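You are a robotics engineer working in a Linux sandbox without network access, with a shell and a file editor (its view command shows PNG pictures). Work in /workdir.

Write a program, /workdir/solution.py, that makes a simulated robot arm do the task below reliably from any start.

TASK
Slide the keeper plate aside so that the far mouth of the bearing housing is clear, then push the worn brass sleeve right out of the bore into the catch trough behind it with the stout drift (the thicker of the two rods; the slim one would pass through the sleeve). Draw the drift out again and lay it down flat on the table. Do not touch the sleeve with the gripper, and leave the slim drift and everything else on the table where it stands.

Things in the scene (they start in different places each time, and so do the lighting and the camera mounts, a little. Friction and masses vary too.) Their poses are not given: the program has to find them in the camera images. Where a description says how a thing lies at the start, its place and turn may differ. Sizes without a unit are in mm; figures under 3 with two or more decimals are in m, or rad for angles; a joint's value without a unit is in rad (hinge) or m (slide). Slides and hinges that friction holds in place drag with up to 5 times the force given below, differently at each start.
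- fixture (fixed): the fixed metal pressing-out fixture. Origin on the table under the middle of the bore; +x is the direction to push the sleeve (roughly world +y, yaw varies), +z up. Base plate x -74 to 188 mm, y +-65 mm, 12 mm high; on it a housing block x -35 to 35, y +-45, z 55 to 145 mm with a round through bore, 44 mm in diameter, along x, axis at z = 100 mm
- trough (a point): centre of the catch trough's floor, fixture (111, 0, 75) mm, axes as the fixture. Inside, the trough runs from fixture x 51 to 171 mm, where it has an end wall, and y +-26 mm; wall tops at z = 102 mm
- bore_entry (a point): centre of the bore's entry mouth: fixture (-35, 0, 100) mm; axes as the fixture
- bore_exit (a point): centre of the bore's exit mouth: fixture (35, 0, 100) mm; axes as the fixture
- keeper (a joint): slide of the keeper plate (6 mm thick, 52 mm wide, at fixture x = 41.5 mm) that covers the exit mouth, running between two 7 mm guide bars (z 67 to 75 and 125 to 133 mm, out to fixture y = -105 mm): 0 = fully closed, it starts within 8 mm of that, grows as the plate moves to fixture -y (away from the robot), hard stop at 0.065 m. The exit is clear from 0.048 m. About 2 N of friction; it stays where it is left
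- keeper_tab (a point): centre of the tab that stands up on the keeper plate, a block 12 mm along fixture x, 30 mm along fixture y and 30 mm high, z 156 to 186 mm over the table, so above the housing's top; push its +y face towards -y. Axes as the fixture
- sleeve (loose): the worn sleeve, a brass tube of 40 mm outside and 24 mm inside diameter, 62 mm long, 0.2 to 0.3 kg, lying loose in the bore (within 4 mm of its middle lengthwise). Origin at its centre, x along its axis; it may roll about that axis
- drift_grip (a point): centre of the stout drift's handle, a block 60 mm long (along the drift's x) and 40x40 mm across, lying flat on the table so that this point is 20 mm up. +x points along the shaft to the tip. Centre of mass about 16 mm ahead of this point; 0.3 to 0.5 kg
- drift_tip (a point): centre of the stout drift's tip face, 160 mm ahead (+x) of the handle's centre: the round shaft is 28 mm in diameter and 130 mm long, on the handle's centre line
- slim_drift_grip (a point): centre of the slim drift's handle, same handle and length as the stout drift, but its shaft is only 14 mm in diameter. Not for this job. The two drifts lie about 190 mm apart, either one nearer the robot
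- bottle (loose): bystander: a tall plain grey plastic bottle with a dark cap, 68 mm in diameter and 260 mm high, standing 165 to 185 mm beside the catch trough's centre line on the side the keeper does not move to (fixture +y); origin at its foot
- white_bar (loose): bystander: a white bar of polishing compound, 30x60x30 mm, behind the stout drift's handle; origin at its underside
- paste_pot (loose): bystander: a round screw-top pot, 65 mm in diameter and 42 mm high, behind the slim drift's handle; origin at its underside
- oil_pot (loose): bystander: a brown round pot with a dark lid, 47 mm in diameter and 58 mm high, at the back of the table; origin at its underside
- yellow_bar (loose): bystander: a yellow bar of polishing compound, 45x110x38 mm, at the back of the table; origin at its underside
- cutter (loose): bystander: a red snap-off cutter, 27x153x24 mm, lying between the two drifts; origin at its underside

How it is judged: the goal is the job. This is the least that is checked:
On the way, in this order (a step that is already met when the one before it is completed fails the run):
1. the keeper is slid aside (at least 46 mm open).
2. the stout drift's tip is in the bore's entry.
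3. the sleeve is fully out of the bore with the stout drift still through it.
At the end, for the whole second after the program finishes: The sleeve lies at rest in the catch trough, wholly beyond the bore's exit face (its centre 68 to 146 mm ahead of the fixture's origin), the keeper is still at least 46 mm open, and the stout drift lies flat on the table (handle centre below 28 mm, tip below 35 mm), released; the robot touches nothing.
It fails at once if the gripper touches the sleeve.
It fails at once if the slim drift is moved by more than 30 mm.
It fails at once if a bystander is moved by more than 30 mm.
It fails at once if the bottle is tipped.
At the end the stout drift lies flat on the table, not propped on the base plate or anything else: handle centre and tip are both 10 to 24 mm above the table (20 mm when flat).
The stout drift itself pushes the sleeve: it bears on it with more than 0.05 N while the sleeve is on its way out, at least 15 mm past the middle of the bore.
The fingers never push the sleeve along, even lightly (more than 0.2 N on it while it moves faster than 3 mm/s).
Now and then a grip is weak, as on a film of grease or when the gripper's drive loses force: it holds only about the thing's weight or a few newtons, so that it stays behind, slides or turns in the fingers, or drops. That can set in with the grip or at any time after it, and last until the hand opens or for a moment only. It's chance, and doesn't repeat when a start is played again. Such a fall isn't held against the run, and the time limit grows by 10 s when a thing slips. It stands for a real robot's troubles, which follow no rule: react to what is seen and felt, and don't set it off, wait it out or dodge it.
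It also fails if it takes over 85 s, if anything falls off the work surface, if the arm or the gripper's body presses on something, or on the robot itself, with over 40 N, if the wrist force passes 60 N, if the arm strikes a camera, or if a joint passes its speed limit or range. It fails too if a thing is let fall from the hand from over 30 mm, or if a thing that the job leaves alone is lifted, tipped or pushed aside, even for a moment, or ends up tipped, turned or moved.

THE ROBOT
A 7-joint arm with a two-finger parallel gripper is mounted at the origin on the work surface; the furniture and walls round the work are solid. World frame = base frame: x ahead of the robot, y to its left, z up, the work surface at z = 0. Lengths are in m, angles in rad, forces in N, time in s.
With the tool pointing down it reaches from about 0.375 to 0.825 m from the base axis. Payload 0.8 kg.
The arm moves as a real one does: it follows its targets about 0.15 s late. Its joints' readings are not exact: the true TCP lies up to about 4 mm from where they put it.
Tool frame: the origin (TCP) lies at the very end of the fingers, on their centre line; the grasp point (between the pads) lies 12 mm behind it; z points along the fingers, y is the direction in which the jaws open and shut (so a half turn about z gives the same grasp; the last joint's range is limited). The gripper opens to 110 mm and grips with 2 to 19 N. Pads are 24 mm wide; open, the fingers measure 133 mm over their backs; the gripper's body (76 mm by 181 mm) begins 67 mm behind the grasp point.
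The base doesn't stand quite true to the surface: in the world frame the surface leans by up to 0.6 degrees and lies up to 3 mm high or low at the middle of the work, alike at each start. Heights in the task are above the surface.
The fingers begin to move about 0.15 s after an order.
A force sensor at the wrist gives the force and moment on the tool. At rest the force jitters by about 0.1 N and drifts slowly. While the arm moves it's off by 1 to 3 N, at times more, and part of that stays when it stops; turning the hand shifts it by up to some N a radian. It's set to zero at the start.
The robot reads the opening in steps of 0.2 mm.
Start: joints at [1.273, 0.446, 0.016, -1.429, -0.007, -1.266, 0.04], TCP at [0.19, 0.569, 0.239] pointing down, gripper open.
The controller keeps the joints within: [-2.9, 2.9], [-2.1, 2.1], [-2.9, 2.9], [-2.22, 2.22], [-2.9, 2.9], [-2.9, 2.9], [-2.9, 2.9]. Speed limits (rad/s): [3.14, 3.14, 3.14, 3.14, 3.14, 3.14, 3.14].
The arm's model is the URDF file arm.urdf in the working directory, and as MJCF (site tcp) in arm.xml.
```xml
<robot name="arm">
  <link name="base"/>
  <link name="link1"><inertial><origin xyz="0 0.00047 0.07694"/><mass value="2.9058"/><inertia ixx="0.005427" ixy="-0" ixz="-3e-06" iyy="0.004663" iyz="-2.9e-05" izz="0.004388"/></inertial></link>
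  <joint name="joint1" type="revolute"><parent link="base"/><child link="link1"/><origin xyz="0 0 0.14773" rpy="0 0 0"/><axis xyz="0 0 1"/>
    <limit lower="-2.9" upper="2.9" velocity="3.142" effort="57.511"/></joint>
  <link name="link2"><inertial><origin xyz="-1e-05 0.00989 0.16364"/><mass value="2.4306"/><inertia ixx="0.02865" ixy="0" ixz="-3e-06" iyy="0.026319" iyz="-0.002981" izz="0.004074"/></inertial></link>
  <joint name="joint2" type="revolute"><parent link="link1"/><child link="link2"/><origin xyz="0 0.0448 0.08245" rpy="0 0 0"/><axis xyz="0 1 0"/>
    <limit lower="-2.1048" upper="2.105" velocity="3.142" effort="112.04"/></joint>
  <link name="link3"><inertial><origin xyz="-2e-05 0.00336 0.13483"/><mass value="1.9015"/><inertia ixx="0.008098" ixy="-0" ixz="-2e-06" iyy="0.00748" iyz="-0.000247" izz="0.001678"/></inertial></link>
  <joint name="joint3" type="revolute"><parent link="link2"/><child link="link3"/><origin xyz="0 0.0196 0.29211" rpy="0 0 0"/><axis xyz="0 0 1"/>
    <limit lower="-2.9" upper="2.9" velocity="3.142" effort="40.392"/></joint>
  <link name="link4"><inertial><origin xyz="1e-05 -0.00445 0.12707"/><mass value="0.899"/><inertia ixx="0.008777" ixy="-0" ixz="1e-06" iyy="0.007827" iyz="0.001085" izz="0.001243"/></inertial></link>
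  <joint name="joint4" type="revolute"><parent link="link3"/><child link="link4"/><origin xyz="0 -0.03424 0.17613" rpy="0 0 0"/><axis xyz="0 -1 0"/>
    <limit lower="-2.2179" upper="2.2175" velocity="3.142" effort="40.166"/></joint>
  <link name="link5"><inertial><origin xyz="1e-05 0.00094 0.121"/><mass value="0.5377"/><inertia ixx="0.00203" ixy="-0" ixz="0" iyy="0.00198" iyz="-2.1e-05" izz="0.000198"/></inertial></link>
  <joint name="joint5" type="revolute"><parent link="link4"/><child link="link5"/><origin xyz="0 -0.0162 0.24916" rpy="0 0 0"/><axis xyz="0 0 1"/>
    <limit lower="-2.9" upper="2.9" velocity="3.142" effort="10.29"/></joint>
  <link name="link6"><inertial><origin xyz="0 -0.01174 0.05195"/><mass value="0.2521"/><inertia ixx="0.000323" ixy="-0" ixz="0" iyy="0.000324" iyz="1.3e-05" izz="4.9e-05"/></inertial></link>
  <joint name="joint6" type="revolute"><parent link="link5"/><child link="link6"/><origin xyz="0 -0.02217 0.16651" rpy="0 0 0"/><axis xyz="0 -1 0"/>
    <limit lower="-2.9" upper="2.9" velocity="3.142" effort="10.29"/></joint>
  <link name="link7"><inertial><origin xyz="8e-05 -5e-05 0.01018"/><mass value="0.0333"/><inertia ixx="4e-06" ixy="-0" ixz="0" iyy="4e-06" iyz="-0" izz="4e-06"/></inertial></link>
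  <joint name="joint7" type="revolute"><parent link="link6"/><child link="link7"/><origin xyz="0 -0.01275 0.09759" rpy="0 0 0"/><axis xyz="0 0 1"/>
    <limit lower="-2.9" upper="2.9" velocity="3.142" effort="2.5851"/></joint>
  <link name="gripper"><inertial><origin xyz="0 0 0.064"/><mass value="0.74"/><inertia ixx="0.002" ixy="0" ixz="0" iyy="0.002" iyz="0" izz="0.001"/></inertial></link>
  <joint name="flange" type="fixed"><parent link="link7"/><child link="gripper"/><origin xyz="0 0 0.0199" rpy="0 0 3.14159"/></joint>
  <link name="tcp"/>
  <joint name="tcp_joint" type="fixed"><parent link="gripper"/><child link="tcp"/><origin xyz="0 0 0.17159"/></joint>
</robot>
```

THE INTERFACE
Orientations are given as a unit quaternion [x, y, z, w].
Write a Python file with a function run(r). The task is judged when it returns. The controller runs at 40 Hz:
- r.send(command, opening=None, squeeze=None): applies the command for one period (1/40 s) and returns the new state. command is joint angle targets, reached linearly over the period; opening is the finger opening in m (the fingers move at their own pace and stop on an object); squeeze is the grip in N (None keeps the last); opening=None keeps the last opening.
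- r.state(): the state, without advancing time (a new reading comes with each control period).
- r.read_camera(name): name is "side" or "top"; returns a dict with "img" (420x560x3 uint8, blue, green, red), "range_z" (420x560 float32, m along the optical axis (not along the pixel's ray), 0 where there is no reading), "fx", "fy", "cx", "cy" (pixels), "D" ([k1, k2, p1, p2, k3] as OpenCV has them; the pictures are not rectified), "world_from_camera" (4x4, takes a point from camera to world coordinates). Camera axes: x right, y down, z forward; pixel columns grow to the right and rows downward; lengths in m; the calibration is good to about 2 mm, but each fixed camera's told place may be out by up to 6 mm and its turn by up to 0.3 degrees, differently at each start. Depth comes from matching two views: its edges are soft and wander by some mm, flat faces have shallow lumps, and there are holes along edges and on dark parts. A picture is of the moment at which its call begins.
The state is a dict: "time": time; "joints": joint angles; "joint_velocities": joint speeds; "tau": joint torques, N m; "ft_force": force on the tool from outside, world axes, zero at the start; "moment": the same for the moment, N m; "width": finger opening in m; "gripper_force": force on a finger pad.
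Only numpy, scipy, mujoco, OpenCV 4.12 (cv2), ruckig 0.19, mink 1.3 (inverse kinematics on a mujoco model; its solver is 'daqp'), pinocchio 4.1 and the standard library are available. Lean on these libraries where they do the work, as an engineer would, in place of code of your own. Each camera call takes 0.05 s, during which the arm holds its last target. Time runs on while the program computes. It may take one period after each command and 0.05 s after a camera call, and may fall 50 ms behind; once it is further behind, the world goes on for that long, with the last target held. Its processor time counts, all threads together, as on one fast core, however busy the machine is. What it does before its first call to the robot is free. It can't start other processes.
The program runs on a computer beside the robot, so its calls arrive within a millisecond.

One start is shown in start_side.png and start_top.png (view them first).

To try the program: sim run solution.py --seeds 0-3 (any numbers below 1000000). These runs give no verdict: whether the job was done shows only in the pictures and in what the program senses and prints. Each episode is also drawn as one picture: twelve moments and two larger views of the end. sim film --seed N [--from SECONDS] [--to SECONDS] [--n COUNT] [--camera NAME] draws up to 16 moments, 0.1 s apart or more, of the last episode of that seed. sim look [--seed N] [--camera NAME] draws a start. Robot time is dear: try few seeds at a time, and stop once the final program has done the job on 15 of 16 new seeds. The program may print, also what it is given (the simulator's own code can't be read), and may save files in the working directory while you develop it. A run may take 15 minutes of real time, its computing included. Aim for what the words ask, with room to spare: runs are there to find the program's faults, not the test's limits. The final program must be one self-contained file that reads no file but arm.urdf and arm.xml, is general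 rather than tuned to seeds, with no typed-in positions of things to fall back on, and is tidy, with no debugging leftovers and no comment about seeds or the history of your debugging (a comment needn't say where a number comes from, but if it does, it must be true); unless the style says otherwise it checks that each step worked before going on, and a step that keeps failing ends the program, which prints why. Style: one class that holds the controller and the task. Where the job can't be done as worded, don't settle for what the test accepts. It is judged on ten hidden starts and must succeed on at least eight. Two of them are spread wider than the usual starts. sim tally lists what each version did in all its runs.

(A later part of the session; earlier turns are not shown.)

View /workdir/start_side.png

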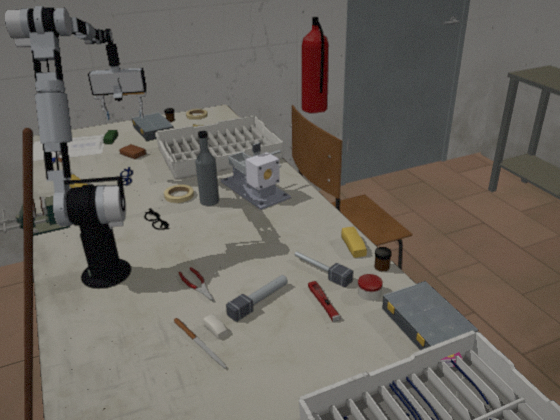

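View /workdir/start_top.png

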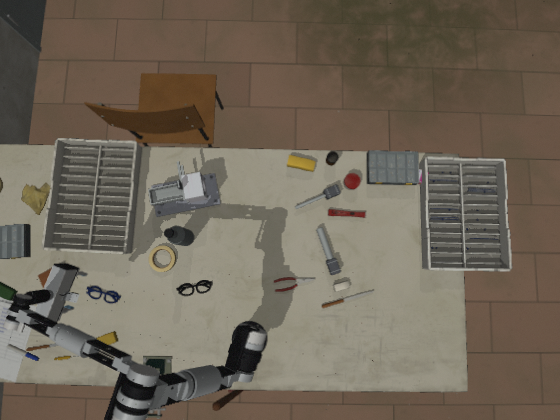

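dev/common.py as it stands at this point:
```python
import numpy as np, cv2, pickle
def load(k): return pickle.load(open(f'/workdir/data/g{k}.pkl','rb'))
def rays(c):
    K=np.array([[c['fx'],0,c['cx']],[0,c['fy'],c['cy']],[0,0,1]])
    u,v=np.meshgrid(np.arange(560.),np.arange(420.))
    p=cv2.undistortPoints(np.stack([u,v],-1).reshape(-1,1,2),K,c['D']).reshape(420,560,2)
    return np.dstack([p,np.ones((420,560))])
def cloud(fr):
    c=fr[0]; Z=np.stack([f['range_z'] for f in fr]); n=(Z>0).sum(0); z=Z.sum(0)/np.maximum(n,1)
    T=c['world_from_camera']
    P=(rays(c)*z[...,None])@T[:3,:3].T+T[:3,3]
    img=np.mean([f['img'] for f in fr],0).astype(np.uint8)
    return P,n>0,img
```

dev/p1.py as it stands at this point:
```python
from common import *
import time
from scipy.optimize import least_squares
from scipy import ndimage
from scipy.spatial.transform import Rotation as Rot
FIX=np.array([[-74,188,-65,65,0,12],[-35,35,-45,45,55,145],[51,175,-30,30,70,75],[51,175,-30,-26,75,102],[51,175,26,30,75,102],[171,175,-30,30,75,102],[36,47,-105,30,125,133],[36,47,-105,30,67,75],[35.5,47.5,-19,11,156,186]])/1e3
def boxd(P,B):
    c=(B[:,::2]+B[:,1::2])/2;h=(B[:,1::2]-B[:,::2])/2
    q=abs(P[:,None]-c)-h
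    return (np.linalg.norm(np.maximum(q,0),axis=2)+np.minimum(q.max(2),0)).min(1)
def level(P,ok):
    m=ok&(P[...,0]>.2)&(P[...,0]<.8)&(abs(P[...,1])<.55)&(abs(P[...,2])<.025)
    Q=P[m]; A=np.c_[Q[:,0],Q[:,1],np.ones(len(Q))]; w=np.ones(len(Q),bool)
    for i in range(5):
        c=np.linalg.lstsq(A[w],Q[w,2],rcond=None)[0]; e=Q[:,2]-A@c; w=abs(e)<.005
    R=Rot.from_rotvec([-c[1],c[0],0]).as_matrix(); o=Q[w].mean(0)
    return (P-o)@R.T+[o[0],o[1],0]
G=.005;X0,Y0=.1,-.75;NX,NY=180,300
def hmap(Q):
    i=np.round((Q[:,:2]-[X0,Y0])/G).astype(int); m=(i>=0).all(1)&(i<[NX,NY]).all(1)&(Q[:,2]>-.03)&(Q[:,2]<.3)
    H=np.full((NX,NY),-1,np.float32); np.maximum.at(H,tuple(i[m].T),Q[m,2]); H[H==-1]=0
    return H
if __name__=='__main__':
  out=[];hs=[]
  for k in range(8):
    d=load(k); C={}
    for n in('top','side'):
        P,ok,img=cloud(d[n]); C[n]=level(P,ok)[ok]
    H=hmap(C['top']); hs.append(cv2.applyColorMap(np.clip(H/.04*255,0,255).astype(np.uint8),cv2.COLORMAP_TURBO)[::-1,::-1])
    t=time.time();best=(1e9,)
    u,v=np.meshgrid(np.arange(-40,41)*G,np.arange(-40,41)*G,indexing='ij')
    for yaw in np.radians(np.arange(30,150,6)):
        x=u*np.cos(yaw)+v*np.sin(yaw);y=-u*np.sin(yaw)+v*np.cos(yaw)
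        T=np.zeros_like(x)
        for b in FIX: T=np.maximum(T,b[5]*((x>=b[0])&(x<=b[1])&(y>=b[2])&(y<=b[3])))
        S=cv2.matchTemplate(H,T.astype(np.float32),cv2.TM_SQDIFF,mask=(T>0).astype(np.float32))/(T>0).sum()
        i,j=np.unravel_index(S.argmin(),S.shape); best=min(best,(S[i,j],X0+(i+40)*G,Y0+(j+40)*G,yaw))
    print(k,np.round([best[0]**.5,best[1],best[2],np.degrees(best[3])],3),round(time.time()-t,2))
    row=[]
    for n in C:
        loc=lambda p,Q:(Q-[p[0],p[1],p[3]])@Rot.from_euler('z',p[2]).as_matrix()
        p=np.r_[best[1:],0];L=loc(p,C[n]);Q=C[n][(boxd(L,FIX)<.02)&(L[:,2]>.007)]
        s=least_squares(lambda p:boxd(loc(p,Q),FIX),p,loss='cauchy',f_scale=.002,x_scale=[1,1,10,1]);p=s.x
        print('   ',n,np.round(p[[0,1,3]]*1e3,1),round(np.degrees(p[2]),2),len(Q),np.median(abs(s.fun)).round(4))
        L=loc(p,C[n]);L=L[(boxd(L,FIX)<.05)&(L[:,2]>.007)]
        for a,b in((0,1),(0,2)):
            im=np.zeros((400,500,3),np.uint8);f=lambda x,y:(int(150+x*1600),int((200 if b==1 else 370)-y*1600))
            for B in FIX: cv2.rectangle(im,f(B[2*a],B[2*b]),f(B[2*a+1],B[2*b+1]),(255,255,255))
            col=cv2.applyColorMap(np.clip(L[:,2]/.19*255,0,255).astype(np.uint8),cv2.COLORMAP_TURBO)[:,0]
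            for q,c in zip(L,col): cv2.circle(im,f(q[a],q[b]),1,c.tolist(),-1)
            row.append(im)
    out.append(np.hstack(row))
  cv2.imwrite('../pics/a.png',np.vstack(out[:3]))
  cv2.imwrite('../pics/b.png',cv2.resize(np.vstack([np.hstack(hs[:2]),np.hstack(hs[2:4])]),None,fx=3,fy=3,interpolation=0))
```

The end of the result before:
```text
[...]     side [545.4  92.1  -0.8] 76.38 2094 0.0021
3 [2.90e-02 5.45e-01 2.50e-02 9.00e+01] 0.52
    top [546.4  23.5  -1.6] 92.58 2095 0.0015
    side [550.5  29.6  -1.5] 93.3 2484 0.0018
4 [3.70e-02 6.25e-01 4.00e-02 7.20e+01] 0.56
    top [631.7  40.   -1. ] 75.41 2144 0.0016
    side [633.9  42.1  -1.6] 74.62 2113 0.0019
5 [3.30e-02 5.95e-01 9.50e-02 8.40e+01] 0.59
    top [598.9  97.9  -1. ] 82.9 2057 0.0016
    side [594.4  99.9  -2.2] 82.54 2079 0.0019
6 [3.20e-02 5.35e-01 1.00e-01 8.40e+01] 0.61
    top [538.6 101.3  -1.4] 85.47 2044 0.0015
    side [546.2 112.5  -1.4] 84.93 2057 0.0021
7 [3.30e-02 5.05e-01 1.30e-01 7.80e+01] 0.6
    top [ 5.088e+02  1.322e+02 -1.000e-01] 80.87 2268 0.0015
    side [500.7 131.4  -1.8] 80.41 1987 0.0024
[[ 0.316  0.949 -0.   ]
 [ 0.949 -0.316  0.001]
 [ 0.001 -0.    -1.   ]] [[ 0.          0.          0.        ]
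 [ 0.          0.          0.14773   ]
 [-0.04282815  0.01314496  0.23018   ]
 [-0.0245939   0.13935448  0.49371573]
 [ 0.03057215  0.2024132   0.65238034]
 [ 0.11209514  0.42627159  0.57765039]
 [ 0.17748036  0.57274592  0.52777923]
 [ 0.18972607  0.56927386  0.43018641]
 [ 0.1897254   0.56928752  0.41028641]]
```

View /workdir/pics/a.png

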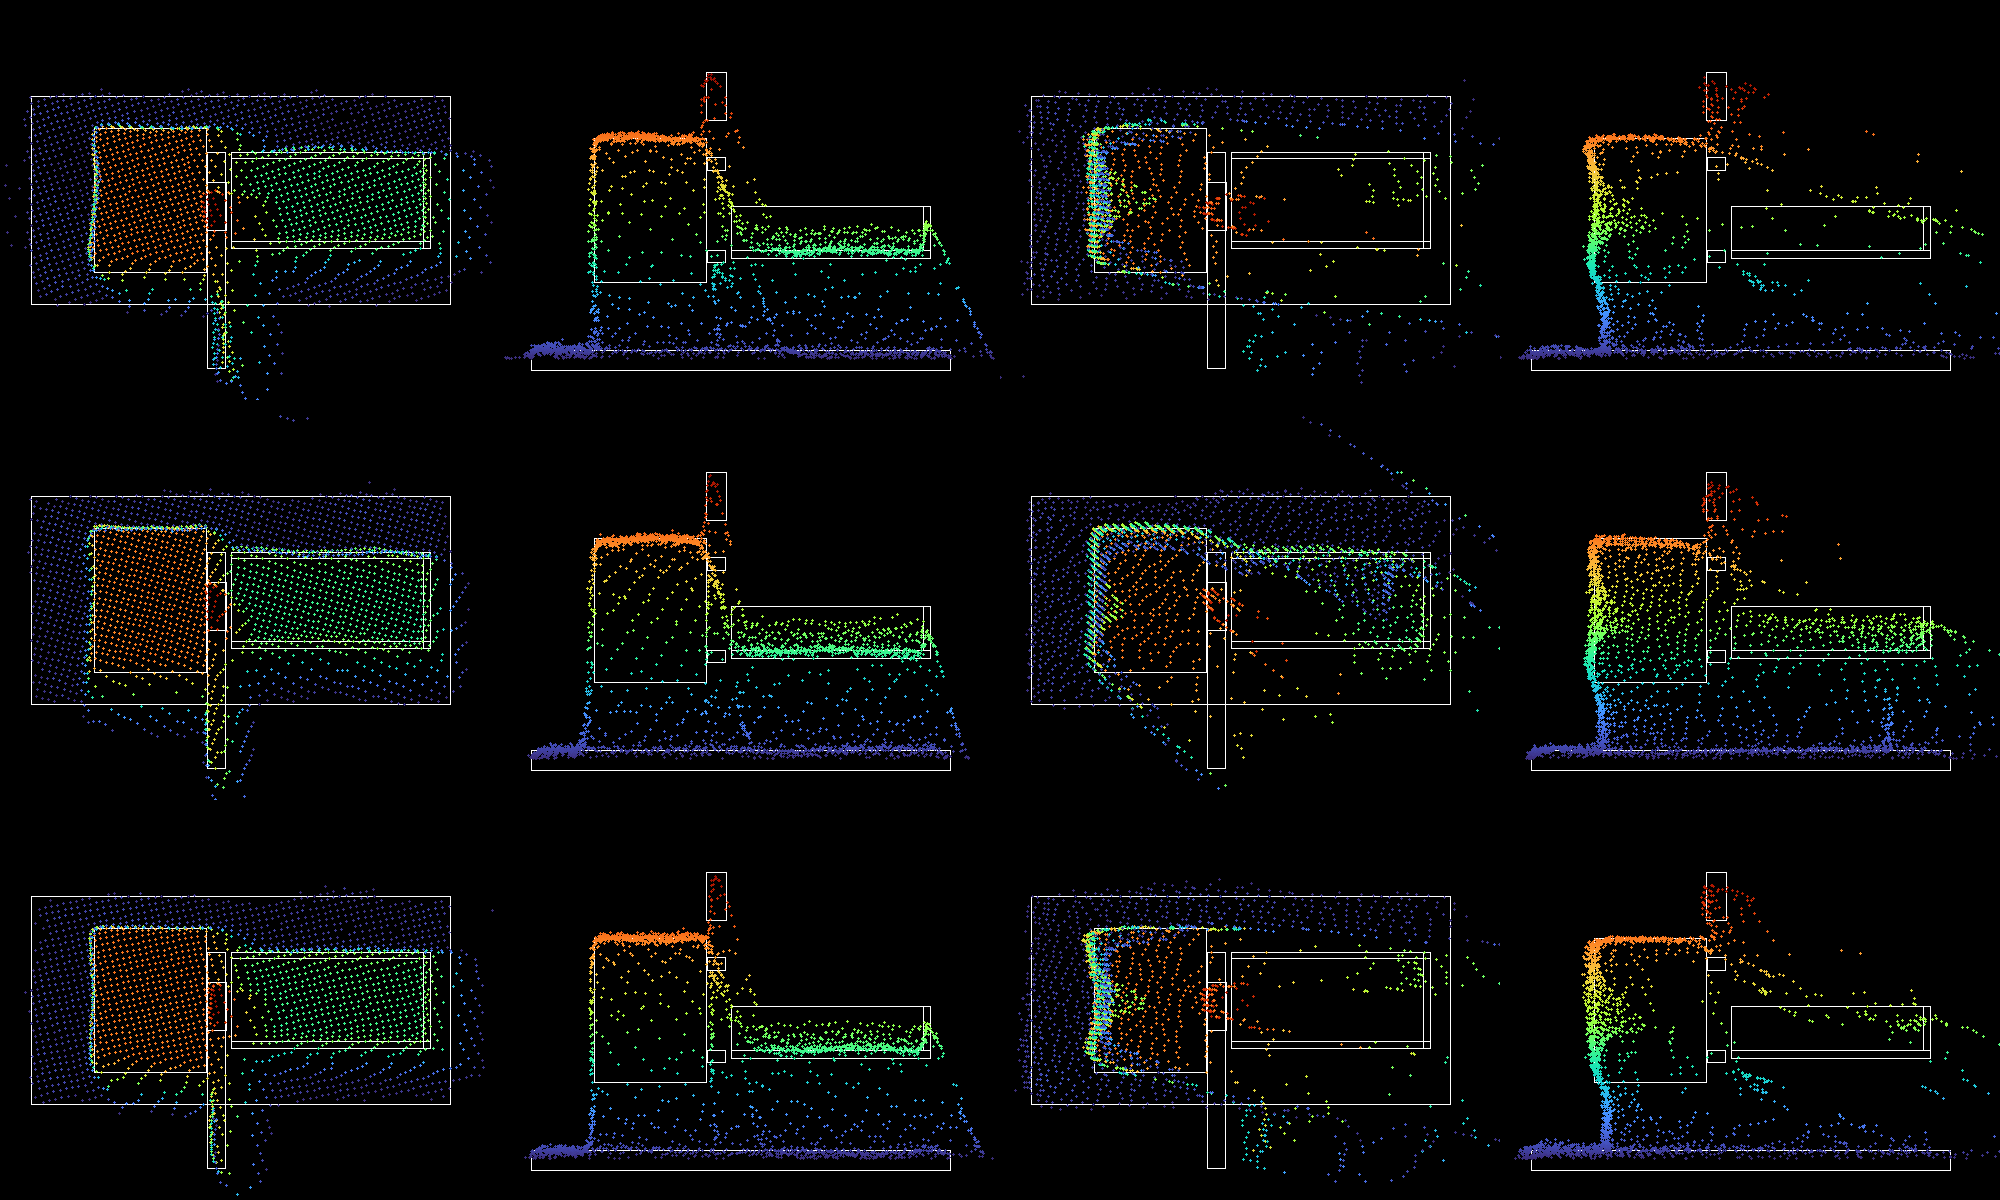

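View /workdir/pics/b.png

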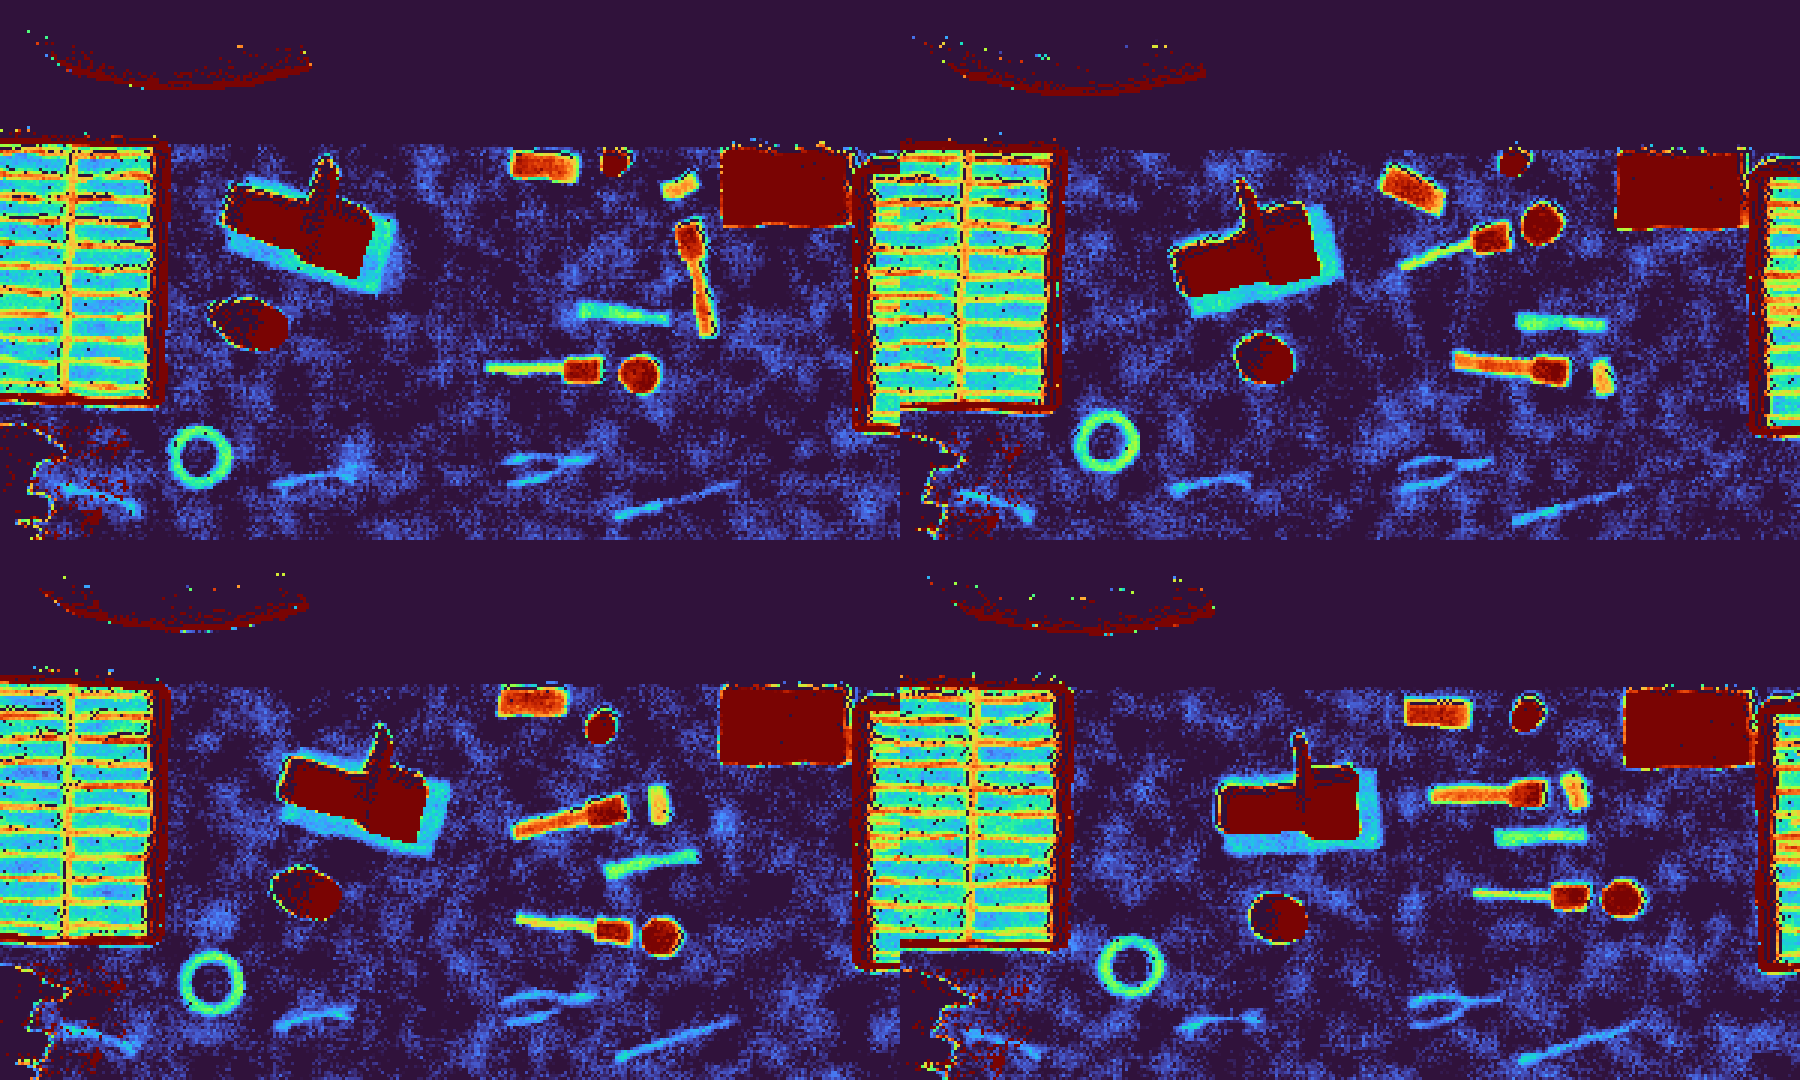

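```bash
cd /workdir; cat > solution.py <<'E'
"""Open the keeper and press the worn sleeve out of its housing with the stout drift."""
import cv2
import mink
import mujoco
import numpy as np
import ruckig
from scipy import ndimage
from scipy.optimize import least_squares
from scipy.spatial.transform import Rotation

DT = 1 / 40
CAMERAS = ("top", "side")
DEPTH_BLUR = 1.1
CELL = 0.005
MAP_CORNER = np.array([0.1, -0.8])
MAP_SHAPE = (180, 320)
FIXTURE_BOXES = [(-74, 188, -65, 65, 0, 12), (-35, 35, -45, 45, 55, 145), (-28, 28, -32, 32, 12, 55),
                 (51, 175, -30, 30, 68, 75), (51, 175, -30, -26, 75, 102), (51, 175, 26, 30, 75, 102),
                 (171, 175, -30, 30, 75, 102), (36, 47, -105, 30, 125, 133), (36, 47, -105, 30, 67, 75),
                 (35.5, 47.5, -19, 11, 156, 186)]
HANDLE_BOX = (-30, 30, -20, 20, -20, 20)


def pose(xyz=(0, 0, 0), yaw=0.0, pitch=0.0):
    T = np.eye(4)
    T[:3, :3] = Rotation.from_euler("ZY", [yaw, pitch]).as_matrix()
    T[:3, 3] = xyz
    return T


def apply(T, points):
    return np.asarray(points) @ T[:3, :3].T + T[:3, 3]

inv = np.linalg.inv

class Job:
    def __init__(self, r):
        self.r = r
        self.fixture_shape = self.shape(FIXTURE_BOXES)
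        self.stout_shape = self.shape([HANDLE_BOX], 0.014)
        self.slim_shape = self.shape([HANDLE_BOX], 0.007)
        self.rays, self.mount, self.scene = {}, {}, {}

    @staticmethod
    def shape(boxes, shaft_radius=None):
        spec = mujoco.MjSpec()
        for box in np.array(boxes) / 1000:
            low, high = box[::2], box[1::2]
            spec.worldbody.add_geom(type=mujoco.mjtGeom.mjGEOM_BOX, pos=(low + high) / 2, size=(high - low) / 2)
        if shaft_radius:
            spec.worldbody.add_geom(type=mujoco.mjtGeom.mjGEOM_CYLINDER, size=[shaft_radius, 0, 0],
                                    fromto=[0.03, 0, 0, 0.16, 0, 0])
        model = spec.compile()
        data = mujoco.MjData(model)
        mujoco.mj_forward(model, data)
        return model, data

    @staticmethod
    def cast(shape, origin, rays):
        n = rays.size // 3
        hit, reach = np.empty(n, np.int32), np.empty(n)
        mujoco.mj_multiRay(*shape, np.array(origin), rays.ravel(), None, 1, -1, hit, reach, None, n, 10.0)
        return np.where(hit < 0, np.inf, reach).reshape(rays.shape[:-1])
E
python - <<'E'
import mujoco,mink,time,numpy as np
print(mujoco.__version__, mujoco.mj_multiRay.__doc__)
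from solution import *
j=Job(None)
u,v=np.meshgrid(np.linspace(-.1,.15,160),np.linspace(-.07,.07,140)); R=np.dstack([u,v,-np.ones_like(u)])
for s in (j.fixture_shape,j.stout_shape):
    t=time.time(); z=j.cast(s,[0,0,1.5],R); print(time.time()-t,z.min(),np.isfinite(z).sum())
print(j.cast(j.fixture_shape,[0,0,1.5],np.array([[0,0,-2.]])))
E
```

```text
3.10.0 mj_multiRay(m: mujoco._structs.MjModel, d: mujoco._structs.MjData, pnt: typing.Annotated[numpy.typing.NDArray[numpy.float64], "[3, 1]"], vec: typing.Annotated[numpy.typing.NDArray[numpy.float64], "[m, 1]"], geomgroup: typing.Annotated[numpy.typing.NDArray[numpy.uint8], "[6, 1]"] | None, flg_static: bool, bodyexclude: typing.SupportsInt | typing.SupportsIndex, geomid: typing.Annotated[numpy.typing.NDArray[numpy.int32], "[m, 1]", "flags.writeable"], dist: typing.Annotated[numpy.typing.NDArray[numpy.float64], "[m, 1]", "flags.writeable"], normal: typing.Annotated[numpy.typing.NDArray[numpy.float64], "[m, 1]", "flags.writeable"] | None, nray: typing.SupportsInt | typing.SupportsIndex, cutoff: typing.SupportsFloat | typing.SupportsIndex) -> None

Intersect multiple rays emanating from a single point, compute normals if given. Similar semantics to mj_ray, but vec, normal and dist are arrays. Geoms further than cutoff are ignored.

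0.00824737548828125 1.314 9794
0.0030641555786132812 1.48 1674
[0.6775]
```

```bash
cd /workdir; cat > solution.py <<'E'
"""Open the keeper and press the worn sleeve out of its housing with the stout drift."""
import cv2
import mink
import mujoco
import numpy as np
import ruckig
from numpy.linalg import inv, norm
from scipy import ndimage
from scipy.optimize import least_squares
from scipy.spatial.transform import Rotation

DT = 1 / 40
CAMERAS = ("top", "side")
DEPTH_BLUR = 1.1
CELL = 0.005
MAP_CORNER = np.array([0.1, -0.8])
MAP_SHAPE = (180, 320)
FIXTURE_BOXES = [(-74, 188, -65, 65, 0, 12), (-35, 35, -45, 45, 55, 145), (-28, 28, -32, 32, 12, 55),
                 (51, 175, -30, 30, 68, 75), (51, 175, -30, -26, 75, 102), (51, 175, 26, 30, 75, 102),
                 (171, 175, -30, 30, 75, 102), (36, 47, -105, 30, 125, 133), (36, 47, -105, 30, 67, 75),
                 (35.5, 47.5, -19, 11, 156, 186)]
HANDLE_BOX = (-30, 30, -20, 20, -20, 20)
X, Y, Z, YAW, PITCH = range(5)


def pose(x=0.0, y=0.0, z=0.0, yaw=0.0, pitch=0.0):
    T = np.eye(4)
    T[:3, :3] = Rotation.from_euler("ZY", [yaw, pitch]).as_matrix()
    T[:3, 3] = x, y, z
    return T


def coords(T):
    return np.array([*T[:3, 3], np.arctan2(T[1, 0], T[0, 0]), -np.arcsin(T[2, 0])])


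def apply(T, points):
    return np.asarray(points) @ T[:3, :3].T + T[:3, 3]


def wrap(angle):
    return (angle + np.pi) % (2 * np.pi) - np.pi


class Job:
    def __init__(self, r):
        self.r = r
        self.fixture_shape = self.shape(FIXTURE_BOXES)
        self.stout_shape = self.shape([HANDLE_BOX], 0.014)
        self.slim_shape = self.shape([HANDLE_BOX], 0.007)
        self.rays, self.mount, self.scene = {}, {}, {}
        self.model = mujoco.MjModel.from_xml_path("arm.xml")
        self.planned, self.measured = mink.Configuration(self.model), mink.Configuration(self.model)
        self.reach_task = mink.FrameTask("tcp", "site", position_cost=1.0, orientation_cost=0.3)
        self.elbow_task = mink.PostureTask(self.model, cost=[0, 0, 0.02, 0, 0, 0, 0])
        self.elbow_task.set_target(np.zeros(7))
        self.limits = [mink.ConfigurationLimit(self.model, min_distance_from_limits=0.02)]
        self.flip = 0.0
        self.state = r.state()
        self.planned.update(self.state["joints"])
        self.target = self.hand()

    # ---- arm
    def tool(self):
        return pose(yaw=self.flip) @ np.diag([1.0, -1, -1, 1])

    def hand(self):
        self.measured.update(self.state["joints"])
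        return self.measured.get_transform_frame_to_world("tcp", "site").as_matrix() @ inv(self.tool())

    def step(self, target=None, **grip):
        if target is not None:
            self.target = target
            self.reach_task.set_target(mink.SE3.from_matrix(target @ self.tool()))
            before = self.planned.q
            for _ in range(2):
                v = mink.solve_ik(self.planned, [self.reach_task, self.elbow_task], DT, "daqp", 1e-6, limits=self.limits)
                self.planned.integrate_inplace(v, DT)
            change = self.planned.q - before
            self.planned.update(before + change / max(1.0, abs(change).max() / (2.4 * DT)))
        self.state = self.r.send(self.planned.q, **grip)

    def wait(self, seconds, **grip):
        for _ in range(round(seconds / DT)):
            self.step(**grip)

    def force(self, seconds=0.1):
        samples = []
        for _ in range(round(seconds / DT)):
            self.step()
            samples.append(self.state["ft_force"])
        return np.mean(samples, axis=0)

    def wound(self, T):
        c = coords(T)
        bearing = np.arctan2(c[Y], c[X]) - self.flip
        c[YAW] = bearing + wrap(c[YAW] - bearing)
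        return c

    def move(self, goal, speed=0.4, stop=None, accel=1.0):
        a, b = self.wound(self.target), self.wound(goal)
        length = max(norm((b - a)[:3]), 0.22 * norm((b - a)[3:]), 1e-6)
        request, profile = ruckig.InputParameter(1), ruckig.Trajectory(1)
        request.target_position = [length]
        request.max_velocity, request.max_acceleration, request.max_jerk = [speed], [accel], [8 * accel]
        ruckig.Ruckig(1).calculate(request, profile)
        for t in np.arange(DT, profile.duration + DT, DT):
            share = profile.at_time(min(t, profile.duration))[0][0] / length
            self.step(pose(*(a + share * (b - a))))
            if stop and stop():
                return False
        return True

    # ---- vision
    @staticmethod
    def shape(boxes, shaft_radius=None):
        spec = mujoco.MjSpec()
        for box in np.array(boxes) / 1000:
            low, high = box[::2], box[1::2]
            spec.worldbody.add_geom(type=mujoco.mjtGeom.mjGEOM_BOX, pos=(low + high) / 2, size=(high - low) / 2)
        if shaft_radius:
            spec.worldbody.add_geom(type=mujoco.mjtGeom.mjGEOM_CYLINDER, size=[shaft_radius, 0, 0],
                                    fromto=[0.03, 0, 0, 0.16, 0, 0])
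        model = spec.compile()
        data = mujoco.MjData(model)
        mujoco.mj_forward(model, data)
        return model, data

    @staticmethod
    def cast(shape, camera, rays):
        n = rays.size // 3
        hit, depth = np.empty(n, np.int32), np.empty(n)
        mujoco.mj_multiRay(*shape, camera[:3, 3].copy(), (rays.reshape(-1, 3) @ camera[:3, :3].T).ravel(),
                           None, True, -1, hit, depth, None, n, 10.0)
        return np.where(hit < 0, np.inf, depth).reshape(rays.shape[:-1])

    def look(self, frames=3):
        view = {}
        for name in CAMERAS:
            shots = [self.r.read_camera(name) for _ in range(frames)]
            depth = np.stack([shot["range_z"] for shot in shots])
            count = (depth > 0).sum(axis=0)
            view[name] = np.where(count > 0, depth.sum(axis=0) / np.maximum(count, 1), np.nan)
            if name not in self.rays:
                self.set_up_camera(name, shots[0], view[name])
        return view

    def set_up_camera(self, name, shot, depth):
        K = np.array([[shot["fx"], 0, shot["cx"]], [0, shot["fy"], shot["cy"]], [0, 0, 1]])
        pixels = np.indices(depth.shape, float)[::-1].reshape(2, -1).T
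        flat = cv2.undistortPoints(np.ascontiguousarray(pixels[:, None]), K, shot["D"]).reshape(*depth.shape, 2)
        self.rays[name] = np.dstack([flat, np.ones(depth.shape)])
        self.mount[name] = shot["world_from_camera"]
        p = self.points(name, depth)[::2, ::2].reshape(-1, 3)
        p = p[(abs(p[:, Z]) < 0.025) & (p[:, X] > 0.2) & (norm(p, axis=1) < 0.85)]
        A, flat = np.c_[p[:, :2], np.ones(len(p))], np.ones(len(p), bool)
        for limit in (0.012, 0.008, 0.005, 0.005):
            plane = np.linalg.lstsq(A[flat], p[flat, Z], rcond=None)[0]
            flat = abs(p[:, Z] - A @ plane) < limit
        centre, level = p[flat].mean(axis=0), np.eye(4)
        level[:3, :3] = Rotation.from_rotvec([-plane[1], plane[0], 0]).as_matrix()
        self.mount[name] = pose(*centre[:2]) @ level @ pose(*-centre) @ self.mount[name]

    def points(self, name, depth):
        return apply(self.mount[name], self.rays[name] * depth[..., None])

    def table_depth(self, name):
        T = self.mount[name]
        return T[2, 3] / np.maximum(-self.rays[name] @ T[2, :3], 1e-3)

    def height_map(self, depth):
        p = self.points("top", depth).reshape(-1, 3)
        p = p[(p[:, Z] > -0.02) & (p[:, Z] < 0.3)]
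        cell = np.round((p[:, :2] - MAP_CORNER) / CELL).astype(int)
        inside = ((cell >= 0) & (cell < MAP_SHAPE)).all(axis=1)
        heights = np.full(MAP_SHAPE, -1, np.float32)
        np.maximum.at(heights, tuple(cell[inside].T), p[inside, Z])
        return np.where(heights == -1, ndimage.maximum_filter(heights, 3), heights)

    def search(self, heights, shape, box, spacing, z=0.0):
        grid = np.mgrid[box[0]:box[1]:spacing, box[2]:box[3]:spacing].reshape(2, -1).T
        model = np.maximum(z + 9 - 9 * self.cast(shape, pose(z=9), np.c_[grid, np.full(len(grid), -9)]), 0).astype(np.float32)
        top = model[norm(grid, axis=1).argmin()]
        cells = np.argwhere(ndimage.minimum_filter(abs(heights - top) < 0.01, 3))
        if not len(cells):
            raise RuntimeError("nothing of the expected height is in view")
        pad = 50
        padded = np.pad(heights, pad)
        stride = [padded.shape[1], 1]
        yaws = np.radians(np.arange(0, 360, 5))
        cost = []
        for yaw in yaws:
            offsets = np.round(grid @ pose(yaw=yaw)[:2, :2].T / CELL).astype(int)
            seen = padded.take(((cells + pad) @ stride)[:, None] + offsets @ stride)
            cost.append(np.minimum(abs(seen - model), 0.025).mean(axis=1))
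        i, j = np.unravel_index(np.argmin(cost), np.shape(cost))
        self.c=np.min(cost)
        return pose(*(MAP_CORNER + CELL * cells[j]), z, yaws[i])

    def window(self, name, shape, poses, margin=0.03):
        model, data = shape
        near = np.zeros(self.rays[name].shape[:2], np.uint8)
        corners = np.array(np.meshgrid([-1, 1], [-1, 1], [-1, 1])).reshape(3, -1).T
        hull = np.vstack([corners * (size + margin) @ R.reshape(3, 3).T + centre for centre, R, size
                          in zip(data.geom_xpos, data.geom_xmat, model.geom_aabb[:, 3:])])
        p = np.vstack([apply(inv(self.mount[name]) @ T, hull) for T in poses])
        p = p[:, :2] / p[:, 2:]
        rays = self.rays[name]
        u, v = rays[rays.shape[0] // 2, :, 0], rays[:, rays.shape[1] // 2, 1]
        return (slice(*np.searchsorted(v, [p[:, 1].min(), p[:, 1].max()])),
                slice(*np.searchsorted(u, [p[:, 0].min(), p[:, 0].max()])))

    def misfit(self, shape, poses, view, behind):
        parts = []
        for name, depth in view.items():
            window = self.window(name, shape, poses, 0.015)
            seen, back = depth[window], behind[name][window]
            if min(seen.shape) < 2:
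                continue
            slope = np.nan_to_num(np.hypot(*np.gradient(seen)), nan=0.05)
            noise = np.hypot(0.003, 0.4 * ndimage.maximum_filter(slope, 3))
            rays = cv2.resize(self.rays[name][window], None, fx=2, fy=2)
            parts.append((name, rays, np.nan_to_num(back, nan=3.0), seen, noise, np.isfinite(seen + back)))

        def residuals(T):
            out = []
            for name, rays, back, seen, noise, valid in parts:
                depth = self.cast(shape, inv(T) @ self.mount[name], rays)
                rise = np.maximum(back.repeat(2, 0).repeat(2, 1) - depth, 0)
                rise = cv2.resize(cv2.GaussianBlur(rise, (0, 0), 2 * DEPTH_BLUR), seen.shape[::-1], interpolation=cv2.INTER_AREA)
                out.append(((back - rise - seen) / noise)[valid])
                self.dbg=getattr(self,'dbg',{}); self.dbg[name]=(back-seen,rise,(back - rise - seen) / noise)
            return np.concatenate(out)
        return residuals

    def fit(self, shape, guess, axes, view, behind):
        residuals = self.misfit(shape, [guess], view, behind)
        steps = np.diag([0.0015, 0.0015, 0.0015, 0.015, 0.015])[axes]

        def at(p):
            return residuals(guess @ pose(*(p @ steps)))

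        def jacobian(p):
            return np.array([at(p + d) - at(p - d) for d in np.eye(len(p)) / 2]).T

        best = least_squares(at, np.zeros(len(axes)), jacobian, loss="cauchy", f_scale=2.0, x_scale=4, max_nfev=8, ftol=1e-3)
        self.n=best.nfev; at(best.x)
        return guess @ pose(*(best.x @ steps)), best.cost

    def survey(self):
        view = self.look(5)
        heights = self.height_map(view["top"])
        table = {name: self.table_depth(name) for name in CAMERAS}
        guess = self.search(heights, self.fixture_shape, (-0.09, 0.2, -0.075, 0.08), 0.015)
        top, _ = self.fit(self.fixture_shape, guess, [X, Y, YAW], {"top": view["top"]}, table)
        side, _ = self.fit(self.fixture_shape, top, [X, Y], {"side": view["side"]}, table)
        shift = (side - top)[:3, 3] / 2
        self.mount["top"], self.mount["side"] = pose(*shift) @ self.mount["top"], pose(*-shift) @ self.mount["side"]
        self.fixture = pose(*shift) @ top
        heights = self.height_map(view["top"])
        guess = self.search(heights, self.stout_shape, (-0.042, 0.176, -0.028, 0.029), 0.007, 0.02)
        self.drift, cost = self.fit(self.stout_shape, guess, [X, Y, YAW], view, table)
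        self.view,self.table=view,table
E
cat > dev/p2.py <<'E'
import sys,os,time; sys.path.insert(0,'/workdir'); os.chdir('/workdir')
from common import *
import solution as S
from solution import *
class R:
    def __init__(s,k): s.d=load(k); s.i=0
    def state(s): return s.d['state']
    def read_camera(s,n): s.i+=1; return s.d[n][s.i%6]
def f(T): c=coords(T); return np.round(np.r_[c[:3]*1e3,np.degrees(c[3:])],1)
def show(j):
    o=[]
    for n,(a,b,c) in j.dbg.items():
        im=np.hstack([np.nan_to_num(a)/np.max(b)*255,b/np.max(b)*255,128+np.nan_to_num(c)*25]); im=cv2.applyColorMap(np.clip(im,0,255).astype(np.uint8),cv2.COLORMAP_TURBO)
        z=np.zeros((110,330,3),np.uint8); im=im[:110,:330]; z[:im.shape[0],:im.shape[1]]=im; o.append(z)
    return np.hstack(o)
if __name__=='__main__':
  np.set_printoptions(suppress=True); ims=[]
  for k in range(8):
    j=Job(R(k)); t=time.process_time(); j.survey(); print(k,round(time.process_time()-t,2),f(j.fixture),f(j.drift),j.c)
    a=show(j)
    for n in CAMERAS:
        T,c=j.fit(j.stout_shape,j.drift,[0,1,2,3,4],{n:j.view[n]},j.table); print('   drift',n,f(inv(j.drift)@T),j.n,end='')
        T,c=j.fit(j.fixture_shape,j.fixture,[0,1,2,3],{n:j.view[n]},j.table); print('   fix',n,f(inv(j.fixture)@T),j.n)
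    if k<2: ims+=[a,show(j)]
  for b in (.7,.9,1.1,1.3,1.6):
    S.DEPTH_BLUR=b; print(b,[j.fit(j.stout_shape,j.drift,[0,1,3],{n:j.view[n]},j.table)[1] for n in CAMERAS],[j.fit(j.fixture_shape,j.fixture,[0,1,3],{n:j.view[n]},j.table)[1] for n in CAMERAS])
  cv2.imwrite('pics/a.png',cv2.resize(np.vstack(ims),None,fx=3,fy=3,interpolation=0))
E
OMP_NUM_THREADS=1 python dev/p2.py
```

View /workdir/pics/a.png

```text
0 1.17 [584.7 175.5   0.   73.2  -0. ] [ 591.4 -400.3   20.  -167.1   -0. ] 0.005669679
   drift top [-0.4 -0.4 -4.  -1.8 -1.4] 8   fix top [ 0.1 -0.  -0.8  0.  -0. ] 7
   drift side [ 0.1  0.1 -0.6 -0.2  0.7] 5   fix side [ 0.7 -0.  -2.9  1.5 -0. ] 6
1 1.76 [579.9  90.9   0.  104.6  -0. ] [ 382.1 -340.2   20.    83.6   -0. ] 0.0048848083
   drift top [ 2.2 -1.  -0.1  0.3  0.6] 8   fix top [ 0.  -0.1 -1.5  0.  -0. ] 8
   drift side [-0.4  0.  -1.9 -0.  -0.1] 5   fix side [-0.5 -1.2 -0.4  1.8 -0. ] 5
2 0.93 [544.1  86.7   0.   76.2  -0. ] [ 545.  -261.6   20.   103.3   -0. ] 0.0051777414
   drift top [ 4.4  1.2 -0.9 -1.4 -0. ] 4   fix top [ 0.2  0.  -1.4 -0.1 -0. ] 8
   drift side [-0.3 -1.4 -3.5  0.6 -0.1] 8   fix side [ 0.3 -0.1 -1.   0.4 -0. ] 4
3 1.3 [547.7  25.2   0.   92.7  -0. ] [ 573.6 -295.5   20.    90.    -0. ] 0.0055178604
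   drift top [ 1.  -2.  -2.3  0.5 -0.4] 8   fix top [-0.1 -0.1 -1.8  0.  -0. ] 7
   drift side [-0.1  0.5 -1.5 -0.3  0.6] 4   fix side [ 0.2 -0.2 -2.1  0.5 -0. ] 4
4 0.77 [631.3  40.9   0.   75.   -0. ] [ 409.5 -258.7   20.    83.2   -0. ] 0.004671272
   drift top [ 3.  -0.9  0.6  0.7  1.3] 8   fix top [ 0.2  0.1 -1.3 -0.  -0. ] 4
   drift side [-0.5  0.4 -0.7 -0.5  0.5] 8   fix side [ 0.1 -0.2 -1.3  1.  -0. ] 3
5 1.1 [594.8  98.4   0.   81.8  -0. ] [ 537.5 -169.9   20.    81.1   -0. ] 0.0046518142
   drift top [-0.3  0.6 -3.1  0.1 -1.2] 6   fix top [-0.1 -0.1 -1.3  0.  -0. ] 7
   drift side [ 0.  -0.9 -1.7  0.1 -0.1] 8   fix side [ 0.3 -0.1 -2.3  0.1 -0. ] 8
6 0.96 [541.2 107.    0.   85.2  -0. ] [ 540.2 -317.6   20.    60.3   -0. ] 0.0054405136
   drift top [ 3.3 -0.6 -0.6 -0.2  0.9] 8   fix top [ 0.1  0.1 -1.9 -0.1 -0. ] 5
   drift side [-0.9  0.3 -2.4  0.  -0.3] 6   fix side [ 0.   0.1 -0.6  0.3 -0. ] 3
7 1.42 [501.5 131.3   0.   80.1  -0. ] [ 393.7 -303.1   20.    82.6   -0. ] 0.0049523925
   drift top [-2.9 -0.9 -0.7  0.3  1. ] 8   fix top [-0.1 -0.1 -0.2  0.  -0. ] 4
   drift side [ 1.6 -0.6 -3.4  0.1 -0.7] 4   fix side [-0.3 -0.2 -1.7  0.4 -0. ] 5
0.7 [np.float64(277.8078461289052), np.float64(1706.7605327536246)] [np.float64(1050.0598814027414), np.float64(8627.695146715814)]
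0.9 [np.float64(256.50448532950827), np.float64(1652.9819283751974)] [np.float64(1019.1867800832704), np.float64(8543.416353420094)]
1.1 [np.float64(252.05054142762418), np.float64(1608.6052565322505)] [np.float64(1040.475348158571), np.float64(8500.213299772346)]
1.3 [np.float64(264.23646901091723), np.float64(1579.5607483151252)] [np.float64(1119.0179843142066), np.float64(8505.684451250665)]
1.6 [np.float64(308.78618568347736), np.float64(1569.0298457932581)] [np.float64(1336.8120117767853), np.float64(8622.732456118489)]
```

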